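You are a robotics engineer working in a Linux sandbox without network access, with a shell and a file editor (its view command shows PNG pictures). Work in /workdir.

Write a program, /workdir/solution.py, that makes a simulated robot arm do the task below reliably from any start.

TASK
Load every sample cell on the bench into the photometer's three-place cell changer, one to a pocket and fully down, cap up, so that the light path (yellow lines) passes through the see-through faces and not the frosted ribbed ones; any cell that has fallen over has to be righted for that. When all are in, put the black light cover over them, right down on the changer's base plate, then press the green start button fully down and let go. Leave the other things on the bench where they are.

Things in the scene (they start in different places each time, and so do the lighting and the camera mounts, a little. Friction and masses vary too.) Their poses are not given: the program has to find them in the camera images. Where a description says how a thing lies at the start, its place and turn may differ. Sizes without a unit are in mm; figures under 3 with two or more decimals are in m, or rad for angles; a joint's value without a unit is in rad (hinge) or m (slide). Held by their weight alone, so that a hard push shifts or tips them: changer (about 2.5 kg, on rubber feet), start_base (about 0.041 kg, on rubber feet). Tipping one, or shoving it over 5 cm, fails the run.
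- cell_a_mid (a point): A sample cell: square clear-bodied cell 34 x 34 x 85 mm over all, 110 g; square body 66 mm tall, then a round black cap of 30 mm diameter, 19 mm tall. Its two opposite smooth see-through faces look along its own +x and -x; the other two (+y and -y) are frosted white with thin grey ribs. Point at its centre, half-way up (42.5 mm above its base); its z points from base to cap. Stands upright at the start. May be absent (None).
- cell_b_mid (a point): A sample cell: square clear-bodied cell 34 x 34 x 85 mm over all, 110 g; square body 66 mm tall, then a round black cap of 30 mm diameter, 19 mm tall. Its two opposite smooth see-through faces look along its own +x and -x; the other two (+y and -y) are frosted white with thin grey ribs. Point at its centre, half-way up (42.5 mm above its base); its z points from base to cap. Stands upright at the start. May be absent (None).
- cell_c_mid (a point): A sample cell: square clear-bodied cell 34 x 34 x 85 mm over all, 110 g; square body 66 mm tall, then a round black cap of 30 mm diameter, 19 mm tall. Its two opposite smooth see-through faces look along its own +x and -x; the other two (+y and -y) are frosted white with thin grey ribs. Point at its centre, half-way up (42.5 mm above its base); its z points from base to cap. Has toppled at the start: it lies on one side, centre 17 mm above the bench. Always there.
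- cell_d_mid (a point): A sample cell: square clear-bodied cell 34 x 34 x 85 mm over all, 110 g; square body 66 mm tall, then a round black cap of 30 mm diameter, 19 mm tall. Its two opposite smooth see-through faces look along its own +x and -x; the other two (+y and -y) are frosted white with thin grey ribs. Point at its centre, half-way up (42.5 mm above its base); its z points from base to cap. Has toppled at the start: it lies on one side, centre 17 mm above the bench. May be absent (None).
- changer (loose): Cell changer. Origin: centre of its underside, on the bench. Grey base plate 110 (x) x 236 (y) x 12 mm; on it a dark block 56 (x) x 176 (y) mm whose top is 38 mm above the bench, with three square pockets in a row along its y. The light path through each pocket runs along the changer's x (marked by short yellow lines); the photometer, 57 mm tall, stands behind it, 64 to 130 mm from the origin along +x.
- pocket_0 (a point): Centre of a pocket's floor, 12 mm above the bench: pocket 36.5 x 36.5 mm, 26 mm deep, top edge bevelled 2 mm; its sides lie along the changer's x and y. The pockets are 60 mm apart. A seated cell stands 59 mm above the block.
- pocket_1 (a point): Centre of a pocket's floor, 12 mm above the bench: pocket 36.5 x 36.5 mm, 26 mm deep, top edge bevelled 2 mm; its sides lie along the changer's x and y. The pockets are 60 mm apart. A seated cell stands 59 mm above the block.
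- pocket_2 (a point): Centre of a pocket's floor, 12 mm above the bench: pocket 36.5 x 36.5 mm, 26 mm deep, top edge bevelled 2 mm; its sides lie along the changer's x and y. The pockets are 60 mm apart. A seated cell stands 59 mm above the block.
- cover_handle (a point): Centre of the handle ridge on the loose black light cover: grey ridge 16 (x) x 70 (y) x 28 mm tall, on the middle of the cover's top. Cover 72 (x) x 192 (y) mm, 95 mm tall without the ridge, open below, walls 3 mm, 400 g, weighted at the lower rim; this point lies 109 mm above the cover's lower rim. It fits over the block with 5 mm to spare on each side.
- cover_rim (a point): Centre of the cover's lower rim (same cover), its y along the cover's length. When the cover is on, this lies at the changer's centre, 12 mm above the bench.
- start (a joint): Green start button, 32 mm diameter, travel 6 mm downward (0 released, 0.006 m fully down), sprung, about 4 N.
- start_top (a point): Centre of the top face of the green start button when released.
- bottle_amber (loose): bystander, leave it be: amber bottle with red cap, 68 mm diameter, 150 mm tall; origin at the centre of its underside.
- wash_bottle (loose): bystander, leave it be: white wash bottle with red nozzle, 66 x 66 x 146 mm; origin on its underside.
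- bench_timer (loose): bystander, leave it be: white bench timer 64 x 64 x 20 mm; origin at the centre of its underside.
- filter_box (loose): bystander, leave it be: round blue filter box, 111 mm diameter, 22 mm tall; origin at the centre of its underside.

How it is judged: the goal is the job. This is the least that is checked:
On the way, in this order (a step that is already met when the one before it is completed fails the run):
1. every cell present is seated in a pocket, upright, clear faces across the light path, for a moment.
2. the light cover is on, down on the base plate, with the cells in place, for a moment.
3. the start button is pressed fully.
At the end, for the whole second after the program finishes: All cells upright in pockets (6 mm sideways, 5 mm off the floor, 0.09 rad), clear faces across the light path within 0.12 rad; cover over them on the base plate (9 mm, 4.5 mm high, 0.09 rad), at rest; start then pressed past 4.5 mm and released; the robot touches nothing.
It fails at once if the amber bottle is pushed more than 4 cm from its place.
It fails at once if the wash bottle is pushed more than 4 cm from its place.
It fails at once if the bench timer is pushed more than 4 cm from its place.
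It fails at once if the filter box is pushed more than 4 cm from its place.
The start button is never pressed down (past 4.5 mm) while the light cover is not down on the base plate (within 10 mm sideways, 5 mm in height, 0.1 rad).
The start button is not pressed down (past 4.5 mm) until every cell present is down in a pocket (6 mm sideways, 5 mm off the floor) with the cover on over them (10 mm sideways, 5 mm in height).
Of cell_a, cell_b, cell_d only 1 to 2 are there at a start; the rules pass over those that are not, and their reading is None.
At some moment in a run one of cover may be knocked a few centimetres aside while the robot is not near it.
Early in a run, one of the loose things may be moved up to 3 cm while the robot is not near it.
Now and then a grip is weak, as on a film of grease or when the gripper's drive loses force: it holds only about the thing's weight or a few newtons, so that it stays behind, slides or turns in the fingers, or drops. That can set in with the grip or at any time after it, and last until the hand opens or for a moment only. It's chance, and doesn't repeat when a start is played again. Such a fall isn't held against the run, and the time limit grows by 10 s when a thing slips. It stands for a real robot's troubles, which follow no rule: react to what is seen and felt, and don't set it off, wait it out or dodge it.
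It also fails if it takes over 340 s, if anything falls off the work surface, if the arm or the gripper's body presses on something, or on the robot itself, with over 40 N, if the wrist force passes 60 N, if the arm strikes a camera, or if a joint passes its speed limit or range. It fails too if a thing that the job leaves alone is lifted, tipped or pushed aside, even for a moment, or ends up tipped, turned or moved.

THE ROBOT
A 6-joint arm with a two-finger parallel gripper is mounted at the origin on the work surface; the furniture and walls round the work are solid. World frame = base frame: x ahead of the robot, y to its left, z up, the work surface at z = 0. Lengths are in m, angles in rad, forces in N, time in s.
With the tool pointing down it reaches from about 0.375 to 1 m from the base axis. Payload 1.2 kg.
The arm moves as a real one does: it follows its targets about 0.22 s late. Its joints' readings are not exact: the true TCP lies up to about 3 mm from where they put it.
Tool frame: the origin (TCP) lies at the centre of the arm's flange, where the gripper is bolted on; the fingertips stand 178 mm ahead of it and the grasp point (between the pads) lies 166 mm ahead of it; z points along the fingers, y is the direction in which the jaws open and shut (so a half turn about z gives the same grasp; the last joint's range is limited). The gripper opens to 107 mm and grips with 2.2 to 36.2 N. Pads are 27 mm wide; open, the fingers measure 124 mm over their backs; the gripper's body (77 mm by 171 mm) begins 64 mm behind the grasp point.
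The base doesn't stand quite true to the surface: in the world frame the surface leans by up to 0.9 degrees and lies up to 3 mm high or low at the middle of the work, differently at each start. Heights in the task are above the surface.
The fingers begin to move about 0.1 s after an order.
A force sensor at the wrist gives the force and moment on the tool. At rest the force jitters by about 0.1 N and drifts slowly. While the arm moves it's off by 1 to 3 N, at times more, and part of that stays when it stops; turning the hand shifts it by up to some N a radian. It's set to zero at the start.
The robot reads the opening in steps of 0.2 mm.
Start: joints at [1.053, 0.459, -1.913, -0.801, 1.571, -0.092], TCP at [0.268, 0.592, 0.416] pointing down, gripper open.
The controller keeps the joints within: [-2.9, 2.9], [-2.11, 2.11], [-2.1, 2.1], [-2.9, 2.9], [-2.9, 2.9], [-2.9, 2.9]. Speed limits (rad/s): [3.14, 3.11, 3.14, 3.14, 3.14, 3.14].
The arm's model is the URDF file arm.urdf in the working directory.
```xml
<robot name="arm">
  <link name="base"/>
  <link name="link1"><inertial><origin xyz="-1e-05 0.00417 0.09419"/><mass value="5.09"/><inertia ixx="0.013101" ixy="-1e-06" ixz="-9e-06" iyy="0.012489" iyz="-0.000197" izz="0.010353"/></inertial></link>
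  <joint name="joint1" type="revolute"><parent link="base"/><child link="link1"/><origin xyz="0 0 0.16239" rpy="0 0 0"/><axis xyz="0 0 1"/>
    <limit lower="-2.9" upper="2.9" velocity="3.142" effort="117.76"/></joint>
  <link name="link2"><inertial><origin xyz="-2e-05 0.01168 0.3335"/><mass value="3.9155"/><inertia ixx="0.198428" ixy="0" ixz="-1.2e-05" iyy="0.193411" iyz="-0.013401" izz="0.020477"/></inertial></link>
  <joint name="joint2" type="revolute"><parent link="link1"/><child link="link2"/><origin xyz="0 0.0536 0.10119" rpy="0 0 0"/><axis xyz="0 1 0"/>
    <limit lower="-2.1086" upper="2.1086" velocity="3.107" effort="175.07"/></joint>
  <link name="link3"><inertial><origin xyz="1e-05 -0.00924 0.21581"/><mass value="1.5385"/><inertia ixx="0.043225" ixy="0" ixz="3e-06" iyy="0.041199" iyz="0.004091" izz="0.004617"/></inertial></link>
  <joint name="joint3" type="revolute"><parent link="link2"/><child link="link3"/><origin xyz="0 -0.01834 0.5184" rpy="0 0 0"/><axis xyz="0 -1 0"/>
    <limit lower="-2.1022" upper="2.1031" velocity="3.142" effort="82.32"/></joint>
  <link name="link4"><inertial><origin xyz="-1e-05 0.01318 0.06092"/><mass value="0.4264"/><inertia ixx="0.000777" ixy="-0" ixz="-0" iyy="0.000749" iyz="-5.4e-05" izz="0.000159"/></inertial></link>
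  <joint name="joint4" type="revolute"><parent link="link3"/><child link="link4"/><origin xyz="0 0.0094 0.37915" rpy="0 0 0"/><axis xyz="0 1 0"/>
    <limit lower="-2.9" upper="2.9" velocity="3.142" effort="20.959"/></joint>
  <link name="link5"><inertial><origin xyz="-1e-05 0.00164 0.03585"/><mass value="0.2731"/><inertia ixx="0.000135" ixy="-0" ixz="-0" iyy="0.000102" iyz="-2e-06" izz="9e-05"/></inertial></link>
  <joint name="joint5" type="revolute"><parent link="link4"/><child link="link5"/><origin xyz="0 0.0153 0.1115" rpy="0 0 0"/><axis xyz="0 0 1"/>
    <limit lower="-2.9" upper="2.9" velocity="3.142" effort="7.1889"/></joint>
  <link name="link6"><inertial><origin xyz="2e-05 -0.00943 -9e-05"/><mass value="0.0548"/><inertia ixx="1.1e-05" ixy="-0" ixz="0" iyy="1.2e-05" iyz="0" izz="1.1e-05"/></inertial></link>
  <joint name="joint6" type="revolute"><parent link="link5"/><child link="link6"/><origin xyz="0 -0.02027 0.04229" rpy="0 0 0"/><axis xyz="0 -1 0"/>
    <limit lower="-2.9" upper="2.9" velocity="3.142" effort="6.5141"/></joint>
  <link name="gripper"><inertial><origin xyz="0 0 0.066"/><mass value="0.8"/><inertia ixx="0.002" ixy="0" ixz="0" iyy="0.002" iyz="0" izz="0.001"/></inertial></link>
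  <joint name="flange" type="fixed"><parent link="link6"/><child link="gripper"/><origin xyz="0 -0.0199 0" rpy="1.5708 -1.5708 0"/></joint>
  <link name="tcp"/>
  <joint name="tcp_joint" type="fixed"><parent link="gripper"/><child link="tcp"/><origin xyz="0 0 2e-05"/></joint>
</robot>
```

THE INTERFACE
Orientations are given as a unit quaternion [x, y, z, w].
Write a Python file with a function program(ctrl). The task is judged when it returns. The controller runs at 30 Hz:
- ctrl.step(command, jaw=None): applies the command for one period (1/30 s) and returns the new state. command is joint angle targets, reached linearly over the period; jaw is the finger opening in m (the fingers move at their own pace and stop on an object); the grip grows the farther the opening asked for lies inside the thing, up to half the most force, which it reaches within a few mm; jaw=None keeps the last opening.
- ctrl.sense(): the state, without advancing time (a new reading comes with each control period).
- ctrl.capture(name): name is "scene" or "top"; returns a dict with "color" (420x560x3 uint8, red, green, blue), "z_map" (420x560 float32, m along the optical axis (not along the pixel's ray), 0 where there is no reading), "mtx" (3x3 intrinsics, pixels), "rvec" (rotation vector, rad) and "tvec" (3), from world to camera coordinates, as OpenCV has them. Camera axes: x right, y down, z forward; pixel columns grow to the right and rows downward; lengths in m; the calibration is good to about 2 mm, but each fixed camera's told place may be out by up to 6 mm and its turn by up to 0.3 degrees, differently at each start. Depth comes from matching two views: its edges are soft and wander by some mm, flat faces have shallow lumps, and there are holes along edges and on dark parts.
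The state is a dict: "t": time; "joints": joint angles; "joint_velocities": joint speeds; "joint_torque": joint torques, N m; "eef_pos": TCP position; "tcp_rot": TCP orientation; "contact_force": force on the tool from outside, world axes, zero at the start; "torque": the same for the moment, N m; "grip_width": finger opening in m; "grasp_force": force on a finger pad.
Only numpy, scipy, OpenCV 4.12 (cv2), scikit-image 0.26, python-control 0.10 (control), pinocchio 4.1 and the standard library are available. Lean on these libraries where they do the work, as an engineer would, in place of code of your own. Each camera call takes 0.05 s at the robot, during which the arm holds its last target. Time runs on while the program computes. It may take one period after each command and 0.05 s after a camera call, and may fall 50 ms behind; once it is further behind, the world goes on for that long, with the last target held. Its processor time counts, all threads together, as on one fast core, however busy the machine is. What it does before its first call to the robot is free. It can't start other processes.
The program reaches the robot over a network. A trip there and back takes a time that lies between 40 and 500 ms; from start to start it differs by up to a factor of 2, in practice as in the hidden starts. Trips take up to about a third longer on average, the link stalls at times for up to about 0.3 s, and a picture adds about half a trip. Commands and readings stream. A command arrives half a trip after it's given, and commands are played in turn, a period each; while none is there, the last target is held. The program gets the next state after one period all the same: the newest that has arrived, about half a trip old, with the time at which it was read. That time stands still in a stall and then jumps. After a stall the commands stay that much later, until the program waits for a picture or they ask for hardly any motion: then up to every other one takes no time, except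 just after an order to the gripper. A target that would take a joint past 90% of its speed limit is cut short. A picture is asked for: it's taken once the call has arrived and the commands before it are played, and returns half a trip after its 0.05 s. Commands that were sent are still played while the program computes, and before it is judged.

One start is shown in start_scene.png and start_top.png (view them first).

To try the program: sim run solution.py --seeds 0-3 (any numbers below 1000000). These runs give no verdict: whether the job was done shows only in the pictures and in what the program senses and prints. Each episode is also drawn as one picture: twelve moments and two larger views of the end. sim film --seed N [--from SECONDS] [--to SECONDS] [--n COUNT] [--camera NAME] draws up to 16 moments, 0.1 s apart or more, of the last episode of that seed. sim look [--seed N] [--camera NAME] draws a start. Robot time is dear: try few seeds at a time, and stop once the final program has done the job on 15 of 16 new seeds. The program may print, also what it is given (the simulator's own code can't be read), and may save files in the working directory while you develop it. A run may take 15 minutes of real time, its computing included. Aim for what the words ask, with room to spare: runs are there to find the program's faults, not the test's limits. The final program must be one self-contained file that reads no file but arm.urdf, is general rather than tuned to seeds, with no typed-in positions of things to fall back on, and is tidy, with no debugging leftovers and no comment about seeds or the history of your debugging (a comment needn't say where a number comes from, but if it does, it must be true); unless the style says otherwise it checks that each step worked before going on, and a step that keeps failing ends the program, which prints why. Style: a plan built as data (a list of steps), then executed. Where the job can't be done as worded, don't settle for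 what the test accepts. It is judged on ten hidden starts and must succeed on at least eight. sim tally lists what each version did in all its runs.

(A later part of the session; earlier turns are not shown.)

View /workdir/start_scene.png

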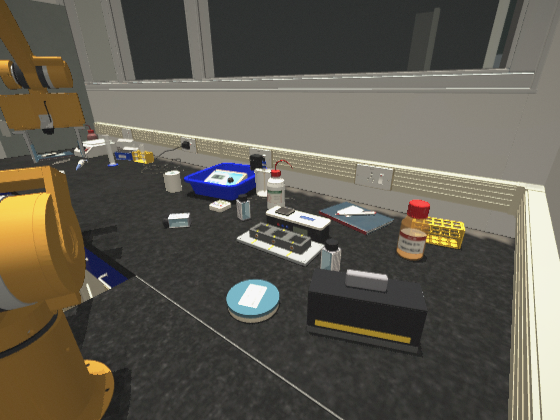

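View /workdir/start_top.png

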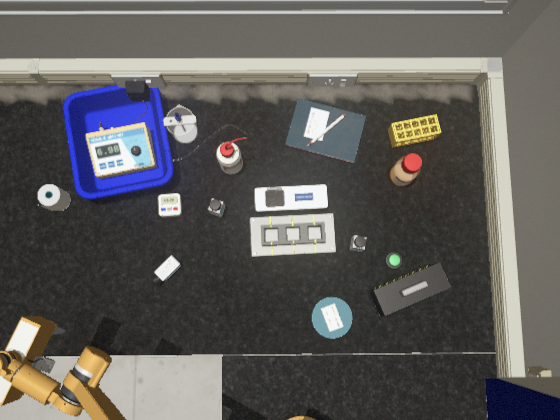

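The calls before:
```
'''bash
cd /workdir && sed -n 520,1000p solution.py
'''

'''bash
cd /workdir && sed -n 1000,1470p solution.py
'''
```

```text
            starts = []
            if length < 0.07 and peak > 0.07:
                starts += [planar(*centre, heading + yaw, peak - CELL_HEIGHT) for yaw in (0, 0.52, -0.52)]
            if length > 0.055:
                lying = planar(*centre, heading, np.median(heights[patch]) - CELL_WIDTH / 2)
                pitches = (np.pi / 2, 0.9, np.pi - 0.9) if peak > 0.042 else (np.pi / 2,)
                starts += [lying @ turn((0, sign * pitch, 0)) @ shift(*-CELL_MIDDLE)
                           for pitch, sign in product(pitches, (1, -1))]
            points = points_over((top, side), near & free, np.maximum(support, level - 0.022))
            pose = fit_cell(top, heights, points, white, starts) if len(points) > 30 else None
            if pose is None:
                continue
            evidence = window_evidence((top, side), white, pose)
            pose = pose @ turn((0, 0, np.pi / 2 * (evidence < 0)))
            blocked = next((number for number, pocket in enumerate(pockets)
                            if np.linalg.norm((apply(pose, CELL_MIDDLE) - pocket[:3, 3])[:2]) < 0.03), None)
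            ready = tilt_of(pose) < 0.01 and blocked is None and abs(evidence) > SURE_EVIDENCE
            cells.append(Cell(pose, "standing" if ready else "astray", blocked))
            free &= ~footprint(pose, CELL_BOXES, 0.008)
    return cells


@dataclass
class Scene:
    side: View
    heights: np.ndarray
    changer: np.ndarray
    cover: np.ndarray | None
    button: np.ndarray | None
    cells: list

    def having(self, state):
        return [cell for cell in self.cells if cell.state == state]

    @property
    def covered(self):
        if self.cover is None:
            return False
        x, y, z = local(self.changer, self.cover[:3, 3])
        askew = abs(wrap(yaw_of(self.cover) - yaw_of(self.changer), np.pi))
        return np.hypot(x, y) < 0.009 and abs(z - PLATE_TOP) < 0.004 and askew < 0.09 and tilt_of(self.cover) < 0.05


class Eyes:
    """Both cameras, each levelled on the bench, and the side one shifted to agree with the top one."""

    def __init__(self, ctrl):
        self.ctrl = ctrl
        self.corrections = {"top": np.eye(4), "scene": np.eye(4)}
        self.changer, self.cells = None, []
        self.world_from_bench = None

    def view(self, name, count=1):
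        return View([self.ctrl.capture(name) for _ in range(count)], self.corrections[name])

    def align(self):
        shots = {name: [self.ctrl.capture(name) for _ in range(2)] for name in self.corrections}
        levelling = {name: bench_levelling(View(shots[name], np.eye(4))) for name in shots}
        top, side = (View(shots[name], levelling[name]) for name in ("top", "scene"))
        heights = height_map(top)
        self.changer = find_changer(top, heights, None)
        known = [(self.changer, box) for box in (BLOCK_BOX, PHOTOMETER_BOX)]
        cover = find_cover((top,), heights, self.changer)
        if cover is not None:
            known += [(cover, COVER_BOX), (cover, HANDLE_BOX)]
        near = np.any([footprint(pose, [box], 0.02) for pose, box in known], axis=0)
        points = points_over((side,), near, np.full(MAP_SHAPE, PLATE_TOP), 3000)

        def slid(p):
            return shift(p[0], p[1]) @ turn((0, 0, p[2]), self.changer[:3, 3])

        def gaps(p):
            at = apply(slid(p), points)
            return np.r_[np.min([box_distance(box, local(pose, at)) for pose, box in known], axis=0), 0.5 * p[2]]

        slide = np.zeros(3)
        for scale in (0.006, 0.002):
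            slide = least_squares(gaps, slide, x_scale=(1, 1, 3), loss="cauchy", f_scale=scale).x
        self.corrections = {"top": levelling["top"], "scene": slid(slide) @ levelling["scene"]}
        self.world_from_bench = np.linalg.inv(levelling["top"])

    def survey(self):
        top, side = self.view("top", 3), self.view("scene")
        heights = height_map(top)
        changer = self.changer = find_changer(top, heights, self.changer)
        cover = find_cover((top, side), heights, changer)
        cells = find_cells(top, side, heights, changer, cover)
        if cover is not None:  # seated cells are still there when the cover hides them
            hidden, found = footprint(cover, [COVER_BOX], 0.024), [cell.pocket for cell in cells]
            cells += [cell for cell in self.cells
                      if cell.state == "seated" and cell.pocket not in found and hidden[map_index(cell.pose[:3, 3])]]
        self.cells = cells
        return Scene(side, heights, changer, cover, find_button(top), cells)

    def moved_since(self, scene):
        """Whether something that stood on the bench has left its place. The arm can only hide things."""
        before, now = scene.side, self.view("scene")
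        things = before.smooth & in_work_area(before.points) & (before.points[..., 2] > 0.008) & (before.points[..., 2] < 0.16)
        gone = (things & now.valid & (now.depth > before.depth + 0.012)).astype(np.uint8)
        count = cv2.morphologyEx(gone, cv2.MORPH_OPEN, np.ones((2, 2))).sum()
        return count > 20


# ---------------------------------------------------------------- the arm's model

GRASP_DEPTH, TIP_LENGTH, FINGER_HALF_WIDTH = 0.166, 0.012, 0.0135
JOINT_LIMITS = np.array([2.9, 2.11, 2.1, 2.9, 2.9, 2.9])
# The wrist is kept folded back under the forearm; unfolded, it cannot reach down nearer than about 0.6 m.
PARK = np.array([1.05, 0.65, -1.55, 2.5, -np.pi / 2, 0.0])
TRAVEL_HEIGHT = 0.21
POINTING_DOWN = turn((np.pi, 0, 0))


def tube_points(radius, start, end):
    along = np.subtract(end, start)
    ring = [(radius * np.cos(a), radius * np.sin(a), 0) for a in np.arange(8) * np.pi / 4]
    ring = Rotation.align_vectors([along], [[0, 0, 1]])[0].apply(ring)
    return np.vstack([ring + start + u * along for u in np.linspace(0, 1, 2 + int(np.linalg.norm(along) / 0.025))])


# Hand points are relative to the grasp point: housing, camera bracket, last motor.
HAND_POINTS = np.vstack([box_points(((-0.022, -0.086, 0.0), (0.022, 0.086, 0.094)), 0.024),
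                         box_points(((-0.056, -0.017, 0.05), (-0.022, 0.017, 0.103)), 0.02),
                         tube_points(0.022, (0, 0, -0.076), (0, 0, 0))]) - (0, 0, GRASP_DEPTH)
WRIST_POINTS = np.vstack([tube_points(0.036, (0, -0.1, 0), (0, 0.027, 0)),
                          tube_points(0.027, (0, 0.015, 0.04), (0, 0.015, 0.13))])
FINGER_POINTS = box_points(((-FINGER_HALF_WIDTH, 0.0, -0.064), (FINGER_HALF_WIDTH, 0.01, TIP_LENGTH)), 0.014)
FOREARM_BOX = ((-0.034, -0.037, 0.0), (0.034, -0.004, 0.38))


class Kinematics:
    """Relates joint angles to the tool pose: the grasp point, with z along the fingers and y across the jaws."""

    def __init__(self):
        self.model = pin.buildModelFromUrdf("arm.urdf")
        self.data = self.model.createData()
        self.frame_ids = [self.model.getFrameId(name) for name in ("tcp", "link4", "link3")]
        self.world_from_bench = np.eye(4)

    def frames(self, q):
        """Poses of the tool, the wrist link and the forearm."""
        pin.framesForwardKinematics(self.model, self.data, q)
        to_bench = np.linalg.inv(self.world_from_bench)
        flange, wrist, forearm = (to_bench @ self.data.oMf[i].homogeneous for i in self.frame_ids)
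        return flange @ shift(z=GRASP_DEPTH), wrist, forearm

    def tool(self, q):
        return self.frames(q)[0]

    def solve(self, pose, near=None, margin=0.02):
        """Joint angles for a tool pose, continuous with near if that is given; None if out of reach."""
        goal = self.world_from_bench @ pose @ shift(z=-GRASP_DEPTH)
        if near is None:
            azimuth = np.arctan2(goal[1, 3], goal[0, 3])
            q = np.array([azimuth, 0.85, -1.5, 2.35, -np.pi / 2, azimuth - np.arctan2(-goal[0, 1], goal[1, 1])])
        else:
            q = near.copy()
        for _ in range(25):
            jacobian = pin.computeFrameJacobian(self.model, self.data, q, self.frame_ids[0], pin.LOCAL_WORLD_ALIGNED)
            now = pin.updateFramePlacement(self.model, self.data, self.frame_ids[0])
            error = np.concatenate([goal[:3, 3] - now.translation, pin.log3(goal[:3, :3] @ now.rotation.T)])
            if np.abs(error).max() < 1e-5:
                break
            step = np.linalg.solve(jacobian.T @ jacobian + 1e-8 * np.eye(6), jacobian.T @ error)
            q += step / max(1.0, np.abs(step).max() / 0.4)
        else:
            return None
        if near is None:
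            q = wrap(q)
        folded = q[2] < -0.25 and -2.85 < q[4] < -0.3
        return q if folded and (np.abs(q) < JOINT_LIMITS - margin).all() else None

    def line(self, q, *poses):
        """Joint path from q along straight tool moves through the poses; None if out of reach."""
        path, start = [q], self.tool(q)
        for end in poses:
            if end is None:
                return None
            move, spin = end[:3, 3] - start[:3, 3], pin.log3(end[:3, :3] @ start[:3, :3].T)
            count = 1 + int(max(np.linalg.norm(move) / 0.014, np.linalg.norm(spin) / 0.1))
            for u in np.arange(1, count + 1) / count:
                path.append(self.solve(shift(*u * move) @ turn(u * spin, start[:3, 3]) @ start, path[-1]))
                if path[-1] is None:
                    return None
            start = end
        return np.array(path)

    def within_reach(self, pose, pivot=None):
        """The pose, leant outward about a pivot just enough to keep the wrist off its stop; or None."""
        pivot = pose[:3, 3] if pivot is None else pivot
        axis = np.array([pivot[1], -pivot[0], 0]) / np.hypot(*pivot[:2])
        for lean in (0.0, 0.04, 0.08, 0.13, 0.2, 0.3):
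            leant = turn(lean * axis, pivot) @ pose
            if self.solve(leant, margin=0.07) is not None:
                return leant
        return None


# ---------------------------------------------------------------- motion planning

ROOMS = ROOMY, TIGHT = 1.0, 0.5     # shares of the wanted room round the arm to plan with


class Obstacles:
    """The height map as something to keep away from."""

    RADII = np.array([0.0, 0.004, 0.008, 0.012, 0.016, 0.024, 0.032])
    FINGER_ROOM, BODY_ROOM, LOAD_ROOM = 0.007, 0.016, 0.022

    def __init__(self, scene, without, extra_room=0.0):
        heights = np.where(without, 0, scene.heights)
        heights = np.maximum(heights, changer_heights(scene.changer, MAP_POINTS, pockets=False))
        for cell in scene.having("seated"):
            under = footprint(cell.pose, [CELL_BOX])
            heights[under] = np.maximum(heights[under], PLATE_TOP + CELL_HEIGHT)
        heights = np.where(heights > 0.009, heights, -1).astype(np.float32)
        self.grown = np.dstack([cv2.dilate(heights, disc(r)) for r in self.RADII])
        self.extra_room = extra_room

    def clearance(self, points):
        return np.maximum(self.RADII - 0.002, points[..., 2:] - self.grown[map_index(points)]).min()

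    def room(self, kin, path, opening):
        """The share of the wanted room that the arm has along a path."""
        fingers = FINGER_POINTS + (0, opening / 2, 0)
        fingers = np.vstack([fingers, fingers * (1, -1, 1)])
        least = np.inf
        for q in path:
            tool, wrist, forearm = kin.frames(q)
            tips, hand = apply(tool, fingers), apply(tool, HAND_POINTS)
            body = np.vstack([hand, apply(wrist, WRIST_POINTS)])
            if tips[:, 2].min() < 0.003 or body[:, 2].min() < 0.015:
                return 0.0
            if box_distance(FOREARM_BOX, local(forearm, hand)).min() < 0.004:
                return 0.0
            least = min(least, self.clearance(tips) / (self.FINGER_ROOM + self.extra_room),
                        self.clearance(body) / (self.BODY_ROOM + self.extra_room))
            if least <= 0:
                break
        return least

    def load_room(self, kin, path, load):
        """The same for points that the tool carries."""
        points = np.array([apply(kin.tool(q), load) for q in path])
        return min(self.clearance(points), points[..., 2].min()) / self.LOAD_ROOM


def joint_line(start, end):
    return np.linspace(start, end, 2 + int(np.abs(end - start).max() / 0.06))


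def raised(pose, height):
    return shift(z=height - pose[2, 3]) @ pose


@dataclass
class Access:
    """The way between the parking place and a tool pose, as joint paths that start at the pose."""
    rise: np.ndarray        # up to a hover just clear of the thing
    climb: np.ndarray       # on to the travel height
    travel: np.ndarray      # on to the parking place


@dataclass
class Planner:
    kin: Kinematics
    obstacles: Obstacles
    room: float     # share of the wanted room to insist on

    def clear(self, path, opening):
        return path is not None and self.obstacles.room(self.kin, path, opening) >= self.room

    def access(self, q, rise, opening):
        if q is None or not self.clear([q], opening):
            return None
        pose = self.kin.tool(q)
        hover = self.kin.within_reach(shift(z=rise) @ pose)
        up = self.kin.line(q, hover)
        if not self.clear(up, opening):
            return None
        climb = self.kin.line(up[-1], self.kin.within_reach(raised(pose, max(TRAVEL_HEIGHT, hover[2, 3] + 0.01))))
        if not self.clear(climb, opening):
            return None
        travel = joint_line(climb[-1], PARK)
        return Access(up, climb, travel) if self.clear(travel[::2], opening) else None

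    def route(self, q, end, lift, opening, load=None, pivot=(0, 0, 0)):
        """Joint paths up, across and down from q to a tool pose, as low as the obstacles allow; or None."""
        start = self.kin.tool(q)
        lowest = max(start[2, 3] + lift, end[2, 3] + 0.004)
        for height in np.arange(lowest, 0.32, 0.012):
            above = [raised(pose, height) for pose in (start, end)]
            above = [self.kin.within_reach(pose, apply(pose, pivot)) for pose in above]
            up = self.kin.line(q, above[0])
            across = None if up is None else self.kin.line(up[-1], above[1])
            down = None if across is None else self.kin.line(across[-1], end)
            if down is None:
                return None
            if load is not None and self.obstacles.load_room(self.kin, across, load) < self.room:
                continue
            if self.clear(across, opening):
                return [up, across, down] if self.clear(up, opening) and self.clear(down, opening) else None
        return None


@dataclass
class Grasp:
    pose: np.ndarray    # the tool, in the thing's frame
    width: float
    spare: float        # how much wider the jaws open

    @property
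    def opening(self):
        return self.width + self.spare

    @property
    def release(self):
        return self.width + min(self.spare, 0.022)


@dataclass
class Transfer:
    grasp: Grasp
    pick: Access
    carry: list         # joint paths from the pick to a little above the place
    target: np.ndarray  # where the thing goes
    leave: Access

    @property
    def place(self):
        return self.target @ self.grasp.pose


def plan_transfer(kin, scene, room, pose, boxes, grasps, targets, entry):
    """The first grasp and target that work, or None. targets is a list of (cost, pose of the thing).

    The carry ends the height entry above the target; the rest of the way is felt for.
    """
    planner = Planner(kin, Obstacles(scene, footprint(pose, boxes, 0.009)), room)
    shape = np.vstack([box_points(box, 0.018) for box in boxes])
    targets = sorted(targets, key=lambda t: t[0] + np.linalg.norm(pin.log3(t[1][:3, :3] @ pose[:3, :3].T)))

    def access(thing, grasp, opening, near=None):
        tool = thing @ grasp.pose
        rise = apply(thing, shape)[:, 2].max() - tool[2, 3] + 0.04
        return planner.access(kin.solve(tool, near), rise, opening)

    for grasp in grasps:
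        pick = access(pose, grasp, grasp.opening)
        if pick is None:
            continue
        downward = (target for _, target in targets
                    if (target @ grasp.pose)[2, 2] < -0.1 and abs((target @ grasp.pose)[2, 1]) < 0.1)
        for target in islice((target for target in downward if access(target, grasp, grasp.release)), 8):
            carry = planner.route(pick.rise[0], shift(z=entry) @ target @ grasp.pose, 0.035, grasp.width,
                                  local(grasp.pose, shape), local(grasp.pose, np.zeros(3)))
            leave = carry and access(target, grasp, grasp.release, carry[-1][-1])
            if leave:
                return Transfer(grasp, pick, carry, target, leave)
    return None


def cell_grasps(pose, goal_tilt):
    """Grasps on a cell, best first: those that need little tilt of the tool, here and with its axis at goal_tilt."""
    upright = tilt_of(pose) < 0.6
    # A lying cell is taken a little above its axis, to keep the fingertips off the bench or a low neighbour.
    lifts = (0.0,) if upright else (0.0055, 0.018)
    upward = pose[2, :3] * (1, 1, 0)
    found = []
    for quarter, pitch in product(range(4), np.radians(np.arange(-165, 181, 15))):
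        grasp = planar(0, 0, quarter * np.pi / 2, 0.052 if upright else 0.042) @ turn((0, pitch, 0)) @ POINTING_DOWN
        here = pose @ grasp
        tilts = tilt_of(here @ POINTING_DOWN), abs(abs(pitch) - goal_tilt)
        if abs(here[2, 1]) > 0.72 or tilts[0] > 1.1 or tilts[1] > 1.45:
            continue
        for lift, spare in product(lifts, (0.03, 0.016)):
            cost = max(tilts) + abs(here[2, 1]) + 0.1 * (quarter % 2 == 0) + 0.2 * (spare < 0.02) + (lift > 0.01)
            found.append((cost, Grasp(shift(*lift * upward) @ grasp, CELL_WIDTH, spare)))
    if goal_tilt == 0 and tilt_of(pose) < 0.2:  # by its round cap, from any side and with the hand higher up
        for yaw, pitch in product(np.arange(16) * np.pi / 8, (0, 0.3, -0.3, 0.6, -0.6)):
            grasp = planar(0, 0, yaw, CELL_BODY + 0.015 + 0.01 * abs(pitch)) @ turn((0, pitch, 0)) @ POINTING_DOWN
            found.append((0.7 + abs(pitch), Grasp(grasp, 2 * CAP_RADIUS, 0.02)))
    if goal_tilt > 0 and abs(pose[2, 2]) < 0.3:  # by its two ends, if its sides are hemmed in or too far out
        for roll, sign in product(np.arange(16) * np.pi / 8, (1, -1)):
            grasp = planar(0, 0, roll, CELL_HEIGHT / 2) @ turn((sign * np.pi / 2, 0, 0))
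            tilt = tilt_of(pose @ grasp @ POINTING_DOWN)
            if tilt < 0.8:
                found.append((0.9 + tilt, Grasp(shift(*lifts[0] * upward) @ grasp, CELL_HEIGHT, 0.02)))
    return [grasp for _, grasp in sorted(found, key=lambda entry: entry[0])]


def free_spots(scene, pose, room):
    """Places on the bench with room round them and in sight of the side camera, nearest the cell and changer first."""
    heights = np.where(footprint(pose, CELL_BOXES, 0.009), 0, scene.heights)
    heights = np.maximum(heights, changer_heights(scene.changer, MAP_POINTS))
    gap = ndimage.distance_transform_edt((heights < 0.01) & (scene.heights > -0.02)) * MAP_STEP
    gap_to_tall = ndimage.distance_transform_edt(heights < 0.1) * MAP_STEP
    radius = np.hypot(MAP_POINTS[..., 0], MAP_POINTS[..., 1])
    cost = (0.5 * np.linalg.norm(MAP_POINTS - pose[:3, 3], axis=-1) - 1.5 * np.minimum(gap, 0.09)
            + np.linalg.norm(MAP_POINTS - scene.changer[:3, 3], axis=-1) + 3 * np.maximum(0.48 - radius, 0))
    cost[(gap < room) | (gap_to_tall < 0.12) | (radius < 0.4) | (radius > 0.66) | (MAP_POINTS[..., 0] < 0.36)] = np.inf
    spots = []
    while len(spots) < 14 and np.isfinite(cost.min()):
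        spot = MAP_POINTS[np.unravel_index(np.argmin(cost), MAP_SHAPE)]
        sight = np.linspace(spot + (0, 0, 0.035), scene.side.pose[:3, 3], 100)[:45]
        hidden = (heights[map_index(sight)] > sight[:, 2]).any()
        cost[np.linalg.norm(MAP_POINTS - spot, axis=-1) < (0.02 if hidden else 0.05)] = np.inf
        if not hidden:
            spots.append(spot)
    return spots


def plan_standing(kin, scene, room, cell):
    """Put a cell upright on a free spot."""
    targets = [(0.3 * rank, planar(*spot[:2], yaw)) for rank, spot in enumerate(free_spots(scene, cell.pose, 0.055))
               for yaw in np.arange(12) * np.pi / 6]
    return plan_transfer(kin, scene, room, cell.pose, CELL_BOXES, cell_grasps(cell.pose, 0.0), targets, 0.028)


def plan_laying(kin, scene, room, cell):
    """Lay a cell down where it is easy to right: cap to the arm's left, so that the leaning hand clears the forearm."""
    flat = shift(z=CELL_WIDTH / 2) @ turn((0, np.pi / 2, 0)) @ shift(*-CELL_MIDDLE)
    spots = free_spots(scene, cell.pose, 0.1) or free_spots(scene, cell.pose, 0.06)
    targets = [(0.3 * rank, planar(x, y, np.arctan2(y, x) + heading) @ flat @ turn((0, 0, quarter * np.pi / 2)))
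               for rank, (x, y, _) in enumerate(spots) for heading in (1.6, 2.1) for quarter in range(4)]
    return plan_transfer(kin, scene, room, cell.pose, CELL_BOXES, cell_grasps(cell.pose, np.pi / 2), targets, 0.028)


def plan_loading(kin, scene, room, cell):
    taken = [other.pocket for other in scene.cells]
    pockets = [scene.changer @ shift(0, y, PLATE_TOP) for number, y in enumerate(POCKET_YS) if number not in taken]
    targets = [(10 * np.linalg.norm(pocket[:3, 3] - cell.pose[:3, 3]), pocket @ turn((0, 0, yaw)))
               for pocket in pockets for yaw in (0, np.pi)]
    grasps = [grasp for grasp in cell_grasps(cell.pose, 0.0) if grasp.width == CELL_WIDTH and grasp.pose[2, 2] < -0.8]
    return plan_transfer(kin, scene, room, cell.pose, CELL_BOXES, grasps, targets, POCKET_DEPTH + 0.022)


# The handle is best held by its long sides; held by its ends, the tool can lean outward for more reach.
COVER_GRASPS = [
    Grasp(planar(0, 0, yaw, COVER_TOP + 0.017 + 0.012 * abs(pitch)) @ turn((0, pitch, 0)) @ POINTING_DOWN, width, 0.03)
    for width, yaws in ((0.016, (np.pi / 2, -np.pi / 2)), (0.07, (0, np.pi)))
    for pitch in (0, 0.2, -0.2, 0.4, -0.4, 0.6, -0.6) for yaw in yaws]


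def plan_covering(kin, scene, room):
    targets = [(0, scene.changer @ planar(0, 0, yaw, PLATE_TOP)) for yaw in (0, np.pi)]
    return plan_transfer(kin, scene, room, scene.cover, COVER_BOXES, COVER_GRASPS, targets, POCKET_DEPTH + 0.022)


def plan_clearing(kin, scene, room, cell):
    """Move the cover away from a cell that it hems in."""
    def gap(cover):
        return box_distance(COVER_BOX, local(cover, apply(cell.pose, CELL_MIDDLE)))

    if scene.cover is None or gap(scene.cover) > 0.09:
        return None
    own = footprint(scene.cover, COVER_BOXES, 0.02) & ~footprint(cell.pose, CELL_BOXES)
    busy = ((np.abs(scene.heights) > 0.01) & ~own) | (changer_heights(scene.changer, MAP_POINTS) > 0)
    targets = []
    for dx, dy in product(np.arange(-0.24, 0.13, 0.03), np.arange(-0.15, 0.16, 0.03)):
        x, y = scene.cover[:2, 3] + (dx, dy)
        for yaw in yaw_of(scene.cover) + np.array([0, 0.5, -0.5]):
            target = planar(x, y, yaw)
            if 0.4 < np.hypot(x, y) < 0.68 and x > 0.3 and gap(target) > 0.11:
                if not busy[footprint(target, [COVER_BOX], 0.016)].any():
                    targets.append((10 * np.hypot(dx, dy), target))
    return plan_transfer(kin, scene, room, scene.cover, COVER_BOXES, COVER_GRASPS, targets, 0.028)


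def fingertips_at(pose):
    """The downward tool pose with its fingertips at a pose."""
    return pose @ shift(z=TIP_LENGTH) @ POINTING_DOWN


PROBE_GAP = 0.016


def plan_probing(kin, scene):
    """Touches on the changer's block: on its top, on one end if there is room, and on its front.

    Returns the way in, a list of (joint paths to the start, direction) and the way out; or None.
```

```text
    Returns the way in, a list of (joint paths to the start, direction) and the way out; or None.
    Each touch starts PROBE_GAP from the block as the top camera places it.
    """
    side_z, stand_off = PLATE_TOP + 0.014, FINGER_HALF_WIDTH + PROBE_GAP
    half_x, half_y, _ = BLOCK_BOX[1]
    sideways = (np.pi / 2, -np.pi / 2)
    tops = [((0, y, BLOCK_TOP + PROBE_GAP), yaw, (0, 0, -1)) for y in (0.03, -0.03) for yaw in sideways]
    ends = [((x, sign * (half_y + stand_off), side_z), yaw, (0, -sign, 0))
            for x in (0, -0.017, 0.017) for sign in (1, -1) for yaw in sideways]
    fronts = [((-half_x - stand_off, y, side_z), np.pi, (1, 0, 0)) for y in (0.03, -0.03, 0.065, -0.065)]
    obstacles = Obstacles(scene, footprint(scene.changer, [PLATE_BOX]) & (scene.heights < 0.05), extra_room=0.004)

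    for kinds, room in product(((tops, ends, fronts), (tops, fronts)), (0.8, TIGHT)):
        planner = Planner(kin, obstacles, room)

        def usable(touches):
            for (x, y, z), yaw, direction in touches:
                start = kin.within_reach(fingertips_at(scene.changer @ planar(x, y, yaw, z)))
                if start is not None and planner.clear([kin.solve(start)], 0):
                    yield start, scene.changer[:3, :3] @ direction

        for (first, direction), *others in product(*map(usable, kinds)):
            way_in = planner.access(kin.solve(first), 0.04, 0)
            if way_in is None:
                continue
            touches, q = [([way_in.rise[::-1]], direction)], way_in.rise[0]
            for start, direction in others:
                paths = planner.route(q, start, BLOCK_TOP + 0.036 - kin.tool(q)[2, 3], 0)
                if paths is None:
                    break
                touches.append((paths, direction))
                q = paths[-1][-1]
            else:
                way_out = planner.access(q, 0.05, 0)
                if way_out:
                    return way_in, touches, way_out
    return None


def plan_pressing(kin, scene):
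    obstacles = Obstacles(scene, np.linalg.norm(MAP_POINTS[..., :2] - scene.button[:2], axis=-1) < 0.032)
    azimuth = np.arctan2(scene.button[1], scene.button[0])
    for room, yaw in product(ROOMS, np.radians([180, 150, 210, 120, 240, 90, 270, 60, 300, 30, 330])):
        tips = scene.button + (0, 0, 0.008)
        pose = kin.within_reach(fingertips_at(planar(*tips[:2], azimuth + yaw, tips[2])), tips)
        way = pose is not None and Planner(kin, obstacles, room).access(kin.solve(pose), 0.04, 0)
        if way:
            return way
    return None


# ---------------------------------------------------------------- moving the arm

PERIOD = 1 / 30
FREE_SPEED, CARRY_SPEED, NEAR_SPEED = 0.6, 0.22, 0.12    # peak tool speeds
JOINT_SPEEDS = np.array([1.4, 1.4, 1.6, 1.8, 1.8, 2.2])
COLLISION_FORCE = 14.0
FIRM_GRIP = 15.5    # a sound grip presses with 18 N


class Arm:
    def __init__(self, ctrl, kin):
        self.ctrl, self.kin = ctrl, kin
        self.state = ctrl.sense()
        self.q = np.array(self.state["joints"])     # the last target
        self.jaw = self.state["grip_width"]
        self.held_width = None
        self.wrenches = deque([np.zeros(6)], maxlen=6)

    @property
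    def pose(self):
        """The tool pose by the joints' readings."""
        return self.kin.tool(np.asarray(self.state["joints"]))

    def wrench(self, count=6):
        """Mean force and moment on the tool over the last readings."""
        return np.mean(list(self.wrenches)[-count:], axis=0)

    def force(self, count=6):
        return self.wrench(count)[:3]

    def tick(self, q=None):
        self.q = self.q if q is None else q
        self.state = self.ctrl.step(self.q, self.jaw)
        self.wrenches.append(np.r_[self.state["contact_force"], self.state["torque"]])
        if self.held_width is not None and self.state["grip_width"] < self.held_width - 0.006:
            self.held_width = None
            raise StepFailed("the thing slipped out of the fingers")

    def wait(self, seconds):
        for _ in range(round(seconds / PERIOD)):
            self.tick()

    def wait_for(self, condition, seconds):
        for _ in range(round(seconds / PERIOD)):
            if condition():
                return True
            self.tick()
        return False

    def settle(self, tolerance=0.0006):
        """Wait until the arm has caught up with its target."""
        self.wait_for(lambda: np.abs(self.state["joints"] - self.q).max() < tolerance, 1.5)

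    def move(self, *paths, speed=FREE_SPEED, guarded=True):
        """Follow joint paths as one motion from rest to rest, stopping if the hand runs into something."""
        path = np.vstack([self.q, *paths])
        tools = np.array([self.kin.tool(q)[:3, 3] for q in path])
        spans = np.maximum(np.abs(np.diff(path, axis=0) / JOINT_SPEEDS).max(1),
                           np.linalg.norm(np.diff(tools, axis=0), axis=1) / speed)
        knots = np.r_[0, np.cumsum(spans + 1e-9)]
        ramp = np.hanning(15 if self.held_width is None else 23)[1:-1]
        pace = np.convolve(np.ones(int(knots[-1] / PERIOD) + 1), ramp / ramp.sum())
        most = np.linalg.norm(self.force()) + COLLISION_FORCE
        for u in np.cumsum(pace) / pace.sum() * knots[-1]:
            self.tick(np.array([np.interp(u, knots, joint) for joint in path.T]))
            if guarded and np.linalg.norm(self.force(2)) > most:
                self.tick(np.array(self.state["joints"]))
                raise StepFailed("the hand ran into something")

    def go(self, pose, speed=NEAR_SPEED, guarded=True):
        path = self.kin.line(self.q, pose)
        if path is None:
            raise StepFailed("a pose is out of reach")
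        self.move(path, speed=speed, guarded=guarded)

    def feel(self, direction, distance, speed, limit, rest=None, watch=None):
        """Creep along a direction until the force against it passes a limit, and stop where that happened.

        speed is a number or a function of the distance gone. Returns whether it touched.
        """
        start, rest = self.kin.tool(self.q), self.force() if rest is None else rest
        gone, waited, stamp = 0.0, 0, None
        while waited < 20:
            fresh, stamp = self.state["t"] != stamp, self.state["t"]
            if fresh:  # no further into the unknown while the link is stalled
                gone = min(distance, gone + (speed(gone) if callable(speed) else speed) * PERIOD)
                waited += gone == distance
            q = self.kin.solve(shift(*np.multiply(direction, gone)) @ start, self.q, margin=0.0)
            if q is None:
                raise StepFailed("a pose is out of reach")
            self.tick(q)
            if watch:
                watch()
            if (rest - self.force(2)) @ direction > limit:
                reached = (self.pose[:3, 3] - start[:3, 3]) @ direction
                self.tick(self.kin.solve(shift(*np.multiply(direction, reached)) @ start, self.q, margin=0.0))
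                return True
        return False

    def set_jaw(self, opening):
        self.held_width, self.jaw = None, opening
        self.wait_for(lambda: abs(self.state["grip_width"] - opening) < 0.002, 1.5)

    @property
    def firm(self):
        return self.state["grasp_force"] > FIRM_GRIP

    def grip(self, width):
        """Close gently on a thing, so that it centres without being knocked; once more if the grip feels weak."""
        for _ in range(3):
            for self.jaw in np.arange(self.jaw, width - 0.012, -0.06 * PERIOD):
                self.tick()
            self.wait(0.55)
            if abs(self.state["grip_width"] - width) > 0.003:
                raise StepFailed(f"the fingers closed to {1000 * self.state['grip_width']:.0f} mm, not {1000 * width:.0f}")
            if self.firm:
                self.held_width = width
                return
            self.set_jaw(width + 0.014)
        raise StepFailed("the grip stays weak")

    def withdraw(self, way):
        above = [q for q in way.rise if self.kin.tool(q)[2, 3] > self.kin.tool(self.q)[2, 3]]
        self.move(*above, way.climb, speed=CARRY_SPEED)
        self.move(way.travel)

    def escape(self):
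        """Straight up from wherever a step broke off, then to the parking place."""
        self.wait(0.3)
        pose, path = self.kin.tool(self.q), [self.q]
        for height in np.arange(pose[2, 3] + 0.03, max(TRAVEL_HEIGHT, pose[2, 3]) + 0.06, 0.03):
            stretch = self.kin.line(path[-1], self.kin.within_reach(raised(pose, height)))
            if stretch is None:
                break
            path += list(stretch[1:])
        self.move(path, speed=CARRY_SPEED, guarded=False)
        self.move(joint_line(self.q, PARK), guarded=False)


# ---------------------------------------------------------------- the steps

DOWN = np.array([0, 0, -1.0])
MOST_FAILURES = 6


@dataclass
class Fit:
    """How a thing goes onto the changer."""
    weight: float
    half_size: tuple    # of its lower edge
    stride: float       # one step towards the edge that has caught; negative to step away from it


CELL_FIT, COVER_FIT = Fit(1.1, (0.017, 0.017), -0.002), Fit(4.0, (0.036, 0.096), 0.004)


class Job:
    """The skills. Each starts and ends with the arm parked and raises StepFailed if it does not work."""

    def __init__(self, ctrl):
        self.kin = Kinematics()
        self.arm, self.eyes = Arm(ctrl, self.kin), Eyes(ctrl)
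        self.scene = None
        self.cell_count, self.spots_used = 0, []
        self.calibrated = self.started = False

    def begin(self):
        self.arm.move(joint_line(self.arm.q, PARK))
        self.arm.settle(0.02)
        self.eyes.align()
        self.kin.world_from_bench = self.eyes.world_from_bench
        self.look()

    def look(self):
        self.arm.settle(0.05)
        self.scene = self.eyes.survey()
        if not self.calibrated:
            self.cell_count = max(self.cell_count, len(self.scene.cells))

    def recover(self):
        if np.abs(self.arm.q - PARK).max() > 0.01:
            self.arm.escape()
        if self.scene is not None:
            self.look()

    def report(self, text):
        print(f"{self.arm.state['t']:5.1f} s  {text}")

    def approach(self, way, opening):
        """From the parking place to the hover, making sure on the way that the survey still holds."""
        self.arm.jaw = opening
        for path, speed in ((way.travel, FREE_SPEED), (way.climb, CARRY_SPEED)):
            self.arm.move(path[::-1], speed=speed)
            if self.eyes.moved_since(self.scene):
                raise StepFailed("something has moved since the survey")

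    def calibrate(self):
        """Find the offset between the top camera and the arm by touching the changer from three sides."""
        arm, changer = self.arm, self.scene.changer
        way_in, touches, way_out = required(plan_probing(self.kin, self.scene), "touch the changer")
        self.approach(way_in, 0.0)
        offset = np.zeros(3)
        for paths, direction in touches:
            for path in paths:
                arm.move(path, speed=CARRY_SPEED)
            arm.settle(0.002)
            start = self.kin.tool(arm.q)
            if not arm.feel(direction, 2 * PROBE_GAP, 0.007, 3.0):
                raise StepFailed("the fingers did not find the changer")
            offset += direction * ((arm.pose[:3, 3] - start[:3, 3]) @ direction - PROBE_GAP)
            arm.go(start, guarded=False)
        arm.withdraw(way_out)
        self.look()
        change = np.linalg.norm(apply(self.scene.changer, BLOCK_BOX) - apply(changer, BLOCK_BOX), axis=1).max()
        if change > 0.0025:
            raise StepFailed("the changer moved while it was being touched")
        self.kin.world_from_bench = self.kin.world_from_bench @ shift(*offset)
        self.calibrated = True

    def carry_out(self, transfer, put_down):
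        """Pick a thing up, carry it and put it down. If that breaks off, it goes back to where it was."""
        arm = self.arm
        self.approach(transfer.pick, transfer.grasp.opening)
        arm.move(transfer.pick.rise[::-1], speed=NEAR_SPEED)
        arm.settle()
        up, across, down = transfer.carry
        try:
            arm.grip(transfer.grasp.width)
            arm.move(up, speed=NEAR_SPEED)
            if not arm.firm:
                raise StepFailed("the grip went weak while lifting")
            arm.move(across, speed=CARRY_SPEED)
            arm.move(down, speed=NEAR_SPEED)
            arm.settle()
            put_down()
        except StepFailed:
            if arm.held_width is not None:
                self.put_back(transfer)
            raise
        finally:
            arm.set_jaw(transfer.grasp.release)
        arm.withdraw(transfer.leave)
        self.look()

    def put_back(self, transfer):
        """Return the thing in the hand, a little higher than it came in case it hangs lower by now."""
        kin = self.kin
        here, pick, carried = (kin.tool(q) for q in (self.arm.q, transfer.carry[0][0], transfer.carry[1][0]))
        poses = [shift(z=0.025) @ pick]
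        if np.linalg.norm(here[:2, 3] - pick[:2, 3]) > 0.03 or tilt_of(np.linalg.inv(pick) @ here) > 0.32:
            poses = [raised(pose, carried[2, 3] + 0.02) for pose in (here, pick)] + poses
        for pose in poses:
            self.arm.go(kin.within_reach(pose))
        self.arm.settle()
        self.set_down(pick)

    def set_down(self, place):
        """Lower the thing until the bench takes it."""
        top = self.kin.tool(self.arm.q)[2, 3] - place[2, 3]
        self.arm.feel(DOWN, top + 0.004, lambda gone: 0.016 if top - gone > 0.008 else 0.008, 5.5)
        self.arm.wait(0.2)

    def insert(self, transfer, fit):
        """Lower the thing into a pocket, or over the block, stepping aside whenever it catches."""
        arm, place, axes = self.arm, transfer.place, self.scene.changer[:2, :2]
        rest, aside = arm.force(), np.zeros(2)

        def speed(height):
            return 0.008 if height < 0.006 or abs(height - POCKET_DEPTH) < 0.005 else 0.015

        for blind_step in [None] * 6 + [(0, 2), (0, -2), (2, 0), (-2, 0), None]:
            top = self.kin.tool(arm.q)[2, 3] - place[2, 3]
            arm.feel(DOWN, top + 0.003, lambda gone: speed(top - gone), fit.weight + 4.0, rest)
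            arm.wait(0.25)
            pressed, height = arm.wrench(), arm.pose[2, 3] - place[2, 3]
            if height < 0.004:
                return
            if pressed[2] - rest[2] < fit.weight + 1.5:
                continue  # it has slid off the bevel by itself
            if height < POCKET_DEPTH - 0.008 and np.linalg.norm(pressed[:2] - rest[:2]) < 3.0:
                return  # down early, because it has slid in the fingers
            arm.go(shift(z=0.004) @ self.kin.tool(arm.q), guarded=False)
            arm.wait(0.5)
            if blind_step is None:
                (fx, fy, fz), (mx, my, _) = np.split(pressed - arm.wrench(), 2)
                lx, ly, lz = transfer.place[:3, 3] - GRASP_DEPTH * place[:3, 2] - transfer.target[:3, 3]
                contact = np.array([lx - (my + lz * fx) / max(fz, 3.0), ly + (mx - lz * fy) / max(fz, 3.0)])
                edge = contact @ axes / fit.half_size
                aside = aside + fit.stride * edge / np.linalg.norm(edge)
            else:
                aside = fit.stride * np.array(blind_step)
            arm.go(shift(*axes @ aside, height + 0.004) @ place)
        raise StepFailed("the thing does not go down")

    def undisturbed(self, cells):
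        """The cells that are not where the arm has put them, and so may be better off somewhere else."""
        return [cell for cell in cells if all(np.linalg.norm(cell.pose[:3, 3] - spot) > 0.012 for spot in self.spots_used)]

    def first_possible(self, options):
        """The first (planning function, transfer) that works, out of options of (planning function, room, cells)."""
        for planning, room, cells in options:
            for cell in cells:
                transfer = planning(self.kin, self.scene, room, cell)
                if transfer:
                    return planning, transfer
        raise StepFailed("there is no clear way to take hold of a cell and move it")

    def move_aside(self, transfer):
        self.spots_used.append(transfer.target[:3, 3])
        self.carry_out(transfer, lambda: self.set_down(transfer.place))

    def right_cell(self):
        astray = self.scene.having("astray")
        options = [option for room in ROOMS
                   for option in ((plan_standing, room, astray), (plan_laying, room, self.undisturbed(astray)))]
        planning, transfer = self.first_possible(options + [(plan_laying, TIGHT, astray), (plan_clearing, TIGHT, astray)])
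        self.move_aside(transfer)
        if planning is not plan_standing:
            raise Detour("had to make room first")
        if len(self.scene.having("astray")) >= len(astray):
            raise StepFailed("the cell is not standing")

    def load_cell(self):
        standing, seated = self.scene.having("standing"), len(self.scene.having("seated"))
        options = [option for room in ROOMS
                   for option in ((plan_loading, room, standing), (plan_standing, room, self.undisturbed(standing)))]
        planning, transfer = self.first_possible(
            options + [(plan_standing, TIGHT, self.scene.having("astray") + standing), (plan_clearing, TIGHT, standing)])
        if planning is not plan_loading:
            self.move_aside(transfer)
            raise Detour("had to make room first")
        self.carry_out(transfer, lambda: self.insert(transfer, CELL_FIT))
        if len(self.scene.having("seated")) <= seated:
            raise StepFailed("the cell is not seated")

    def put_cover_on(self):
        if len(self.scene.having("seated")) < max(self.cell_count, len(self.scene.cells), 1):
            raise StepFailed("a cell is not in its pocket")
        if self.scene.cover is None:
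            raise StepFailed("the cover is not in sight")
        transfer = required(plan_covering(self.kin, self.scene, ROOMY) or plan_covering(self.kin, self.scene, TIGHT),
                            "carry the cover")
        self.carry_out(transfer, lambda: self.insert(transfer, COVER_FIT))
        if not self.scene.covered:
            raise StepFailed("the cover is not down on the base plate")

    def press_start(self):
        arm = self.arm
        if not self.scene.covered:
            raise StepFailed("the cover is not on")
        if self.scene.button is None:
            raise StepFailed("the start button is not in sight")
        way = required(plan_pressing(self.kin, self.scene), "reach the start button")
        self.approach(way, 0.0)
        arm.move(way.rise[::-1], speed=NEAR_SPEED)
        arm.settle()
        rest, trace = arm.force(), []
        bottomed = arm.feel(DOWN, 0.024, 0.006, 10.0, rest, lambda: trace.append((arm.pose[2, 3], (arm.force(2) - rest)[2])))
        arm.wait(0.3)
        heights, forces = np.array(trace).T
        travel = heights[forces < 0.8].min(initial=1.0) - heights[-1]
        arm.withdraw(way)
        self.look()
        if not bottomed or travel < 0.7 * BUTTON_TRAVEL:
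            raise StepFailed("the button did not go down")
        self.started = True


def required(motion, purpose):
    if not motion:
        raise StepFailed(f"there is no clear way to {purpose}")
    return motion


@dataclass
class Step:
    name: str
    action: Callable


def make_plan(job):
    """What is left to do, as a list of steps."""
    scene = job.scene
    if scene is None:
        return [Step("survey the bench", job.begin)]
    if job.started:
        return []
    load, right = Step("load a cell", job.load_cell), Step("right a cell", job.right_cell)
    plan = [] if job.calibrated else [Step("touch the changer", job.calibrate)]
    if not scene.covered:
        plan += [load] * len(scene.having("standing"))
        plan += [right, load] * len(scene.having("astray"))
        plan += [Step("put the cover on", job.put_cover_on)]
    return plan + [Step("press start", job.press_start)]


def program(ctrl):
    job = Job(ctrl)
    plan, setbacks = make_plan(job), defaultdict(Counter)
    while plan:
        step = plan.pop(0)
        try:
            step.action()
            setbacks[step.name].clear()
            job.report(f"{step.name}: done")
        except StepFailed as reason:
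            job.report(f"{step.name}: {reason}")
            if not isinstance(reason, Detour):
                job.recover()
            setbacks[step.name][type(reason)] += 1
            if max(setbacks[step.name].values()) == MOST_FAILURES:
                job.report(f"giving up on '{step.name}' after {MOST_FAILURES} tries: {reason}")
                return
            plan = []
        plan = plan or make_plan(job)
    job.report("the cells are loaded and covered, and start has been pressed")
```

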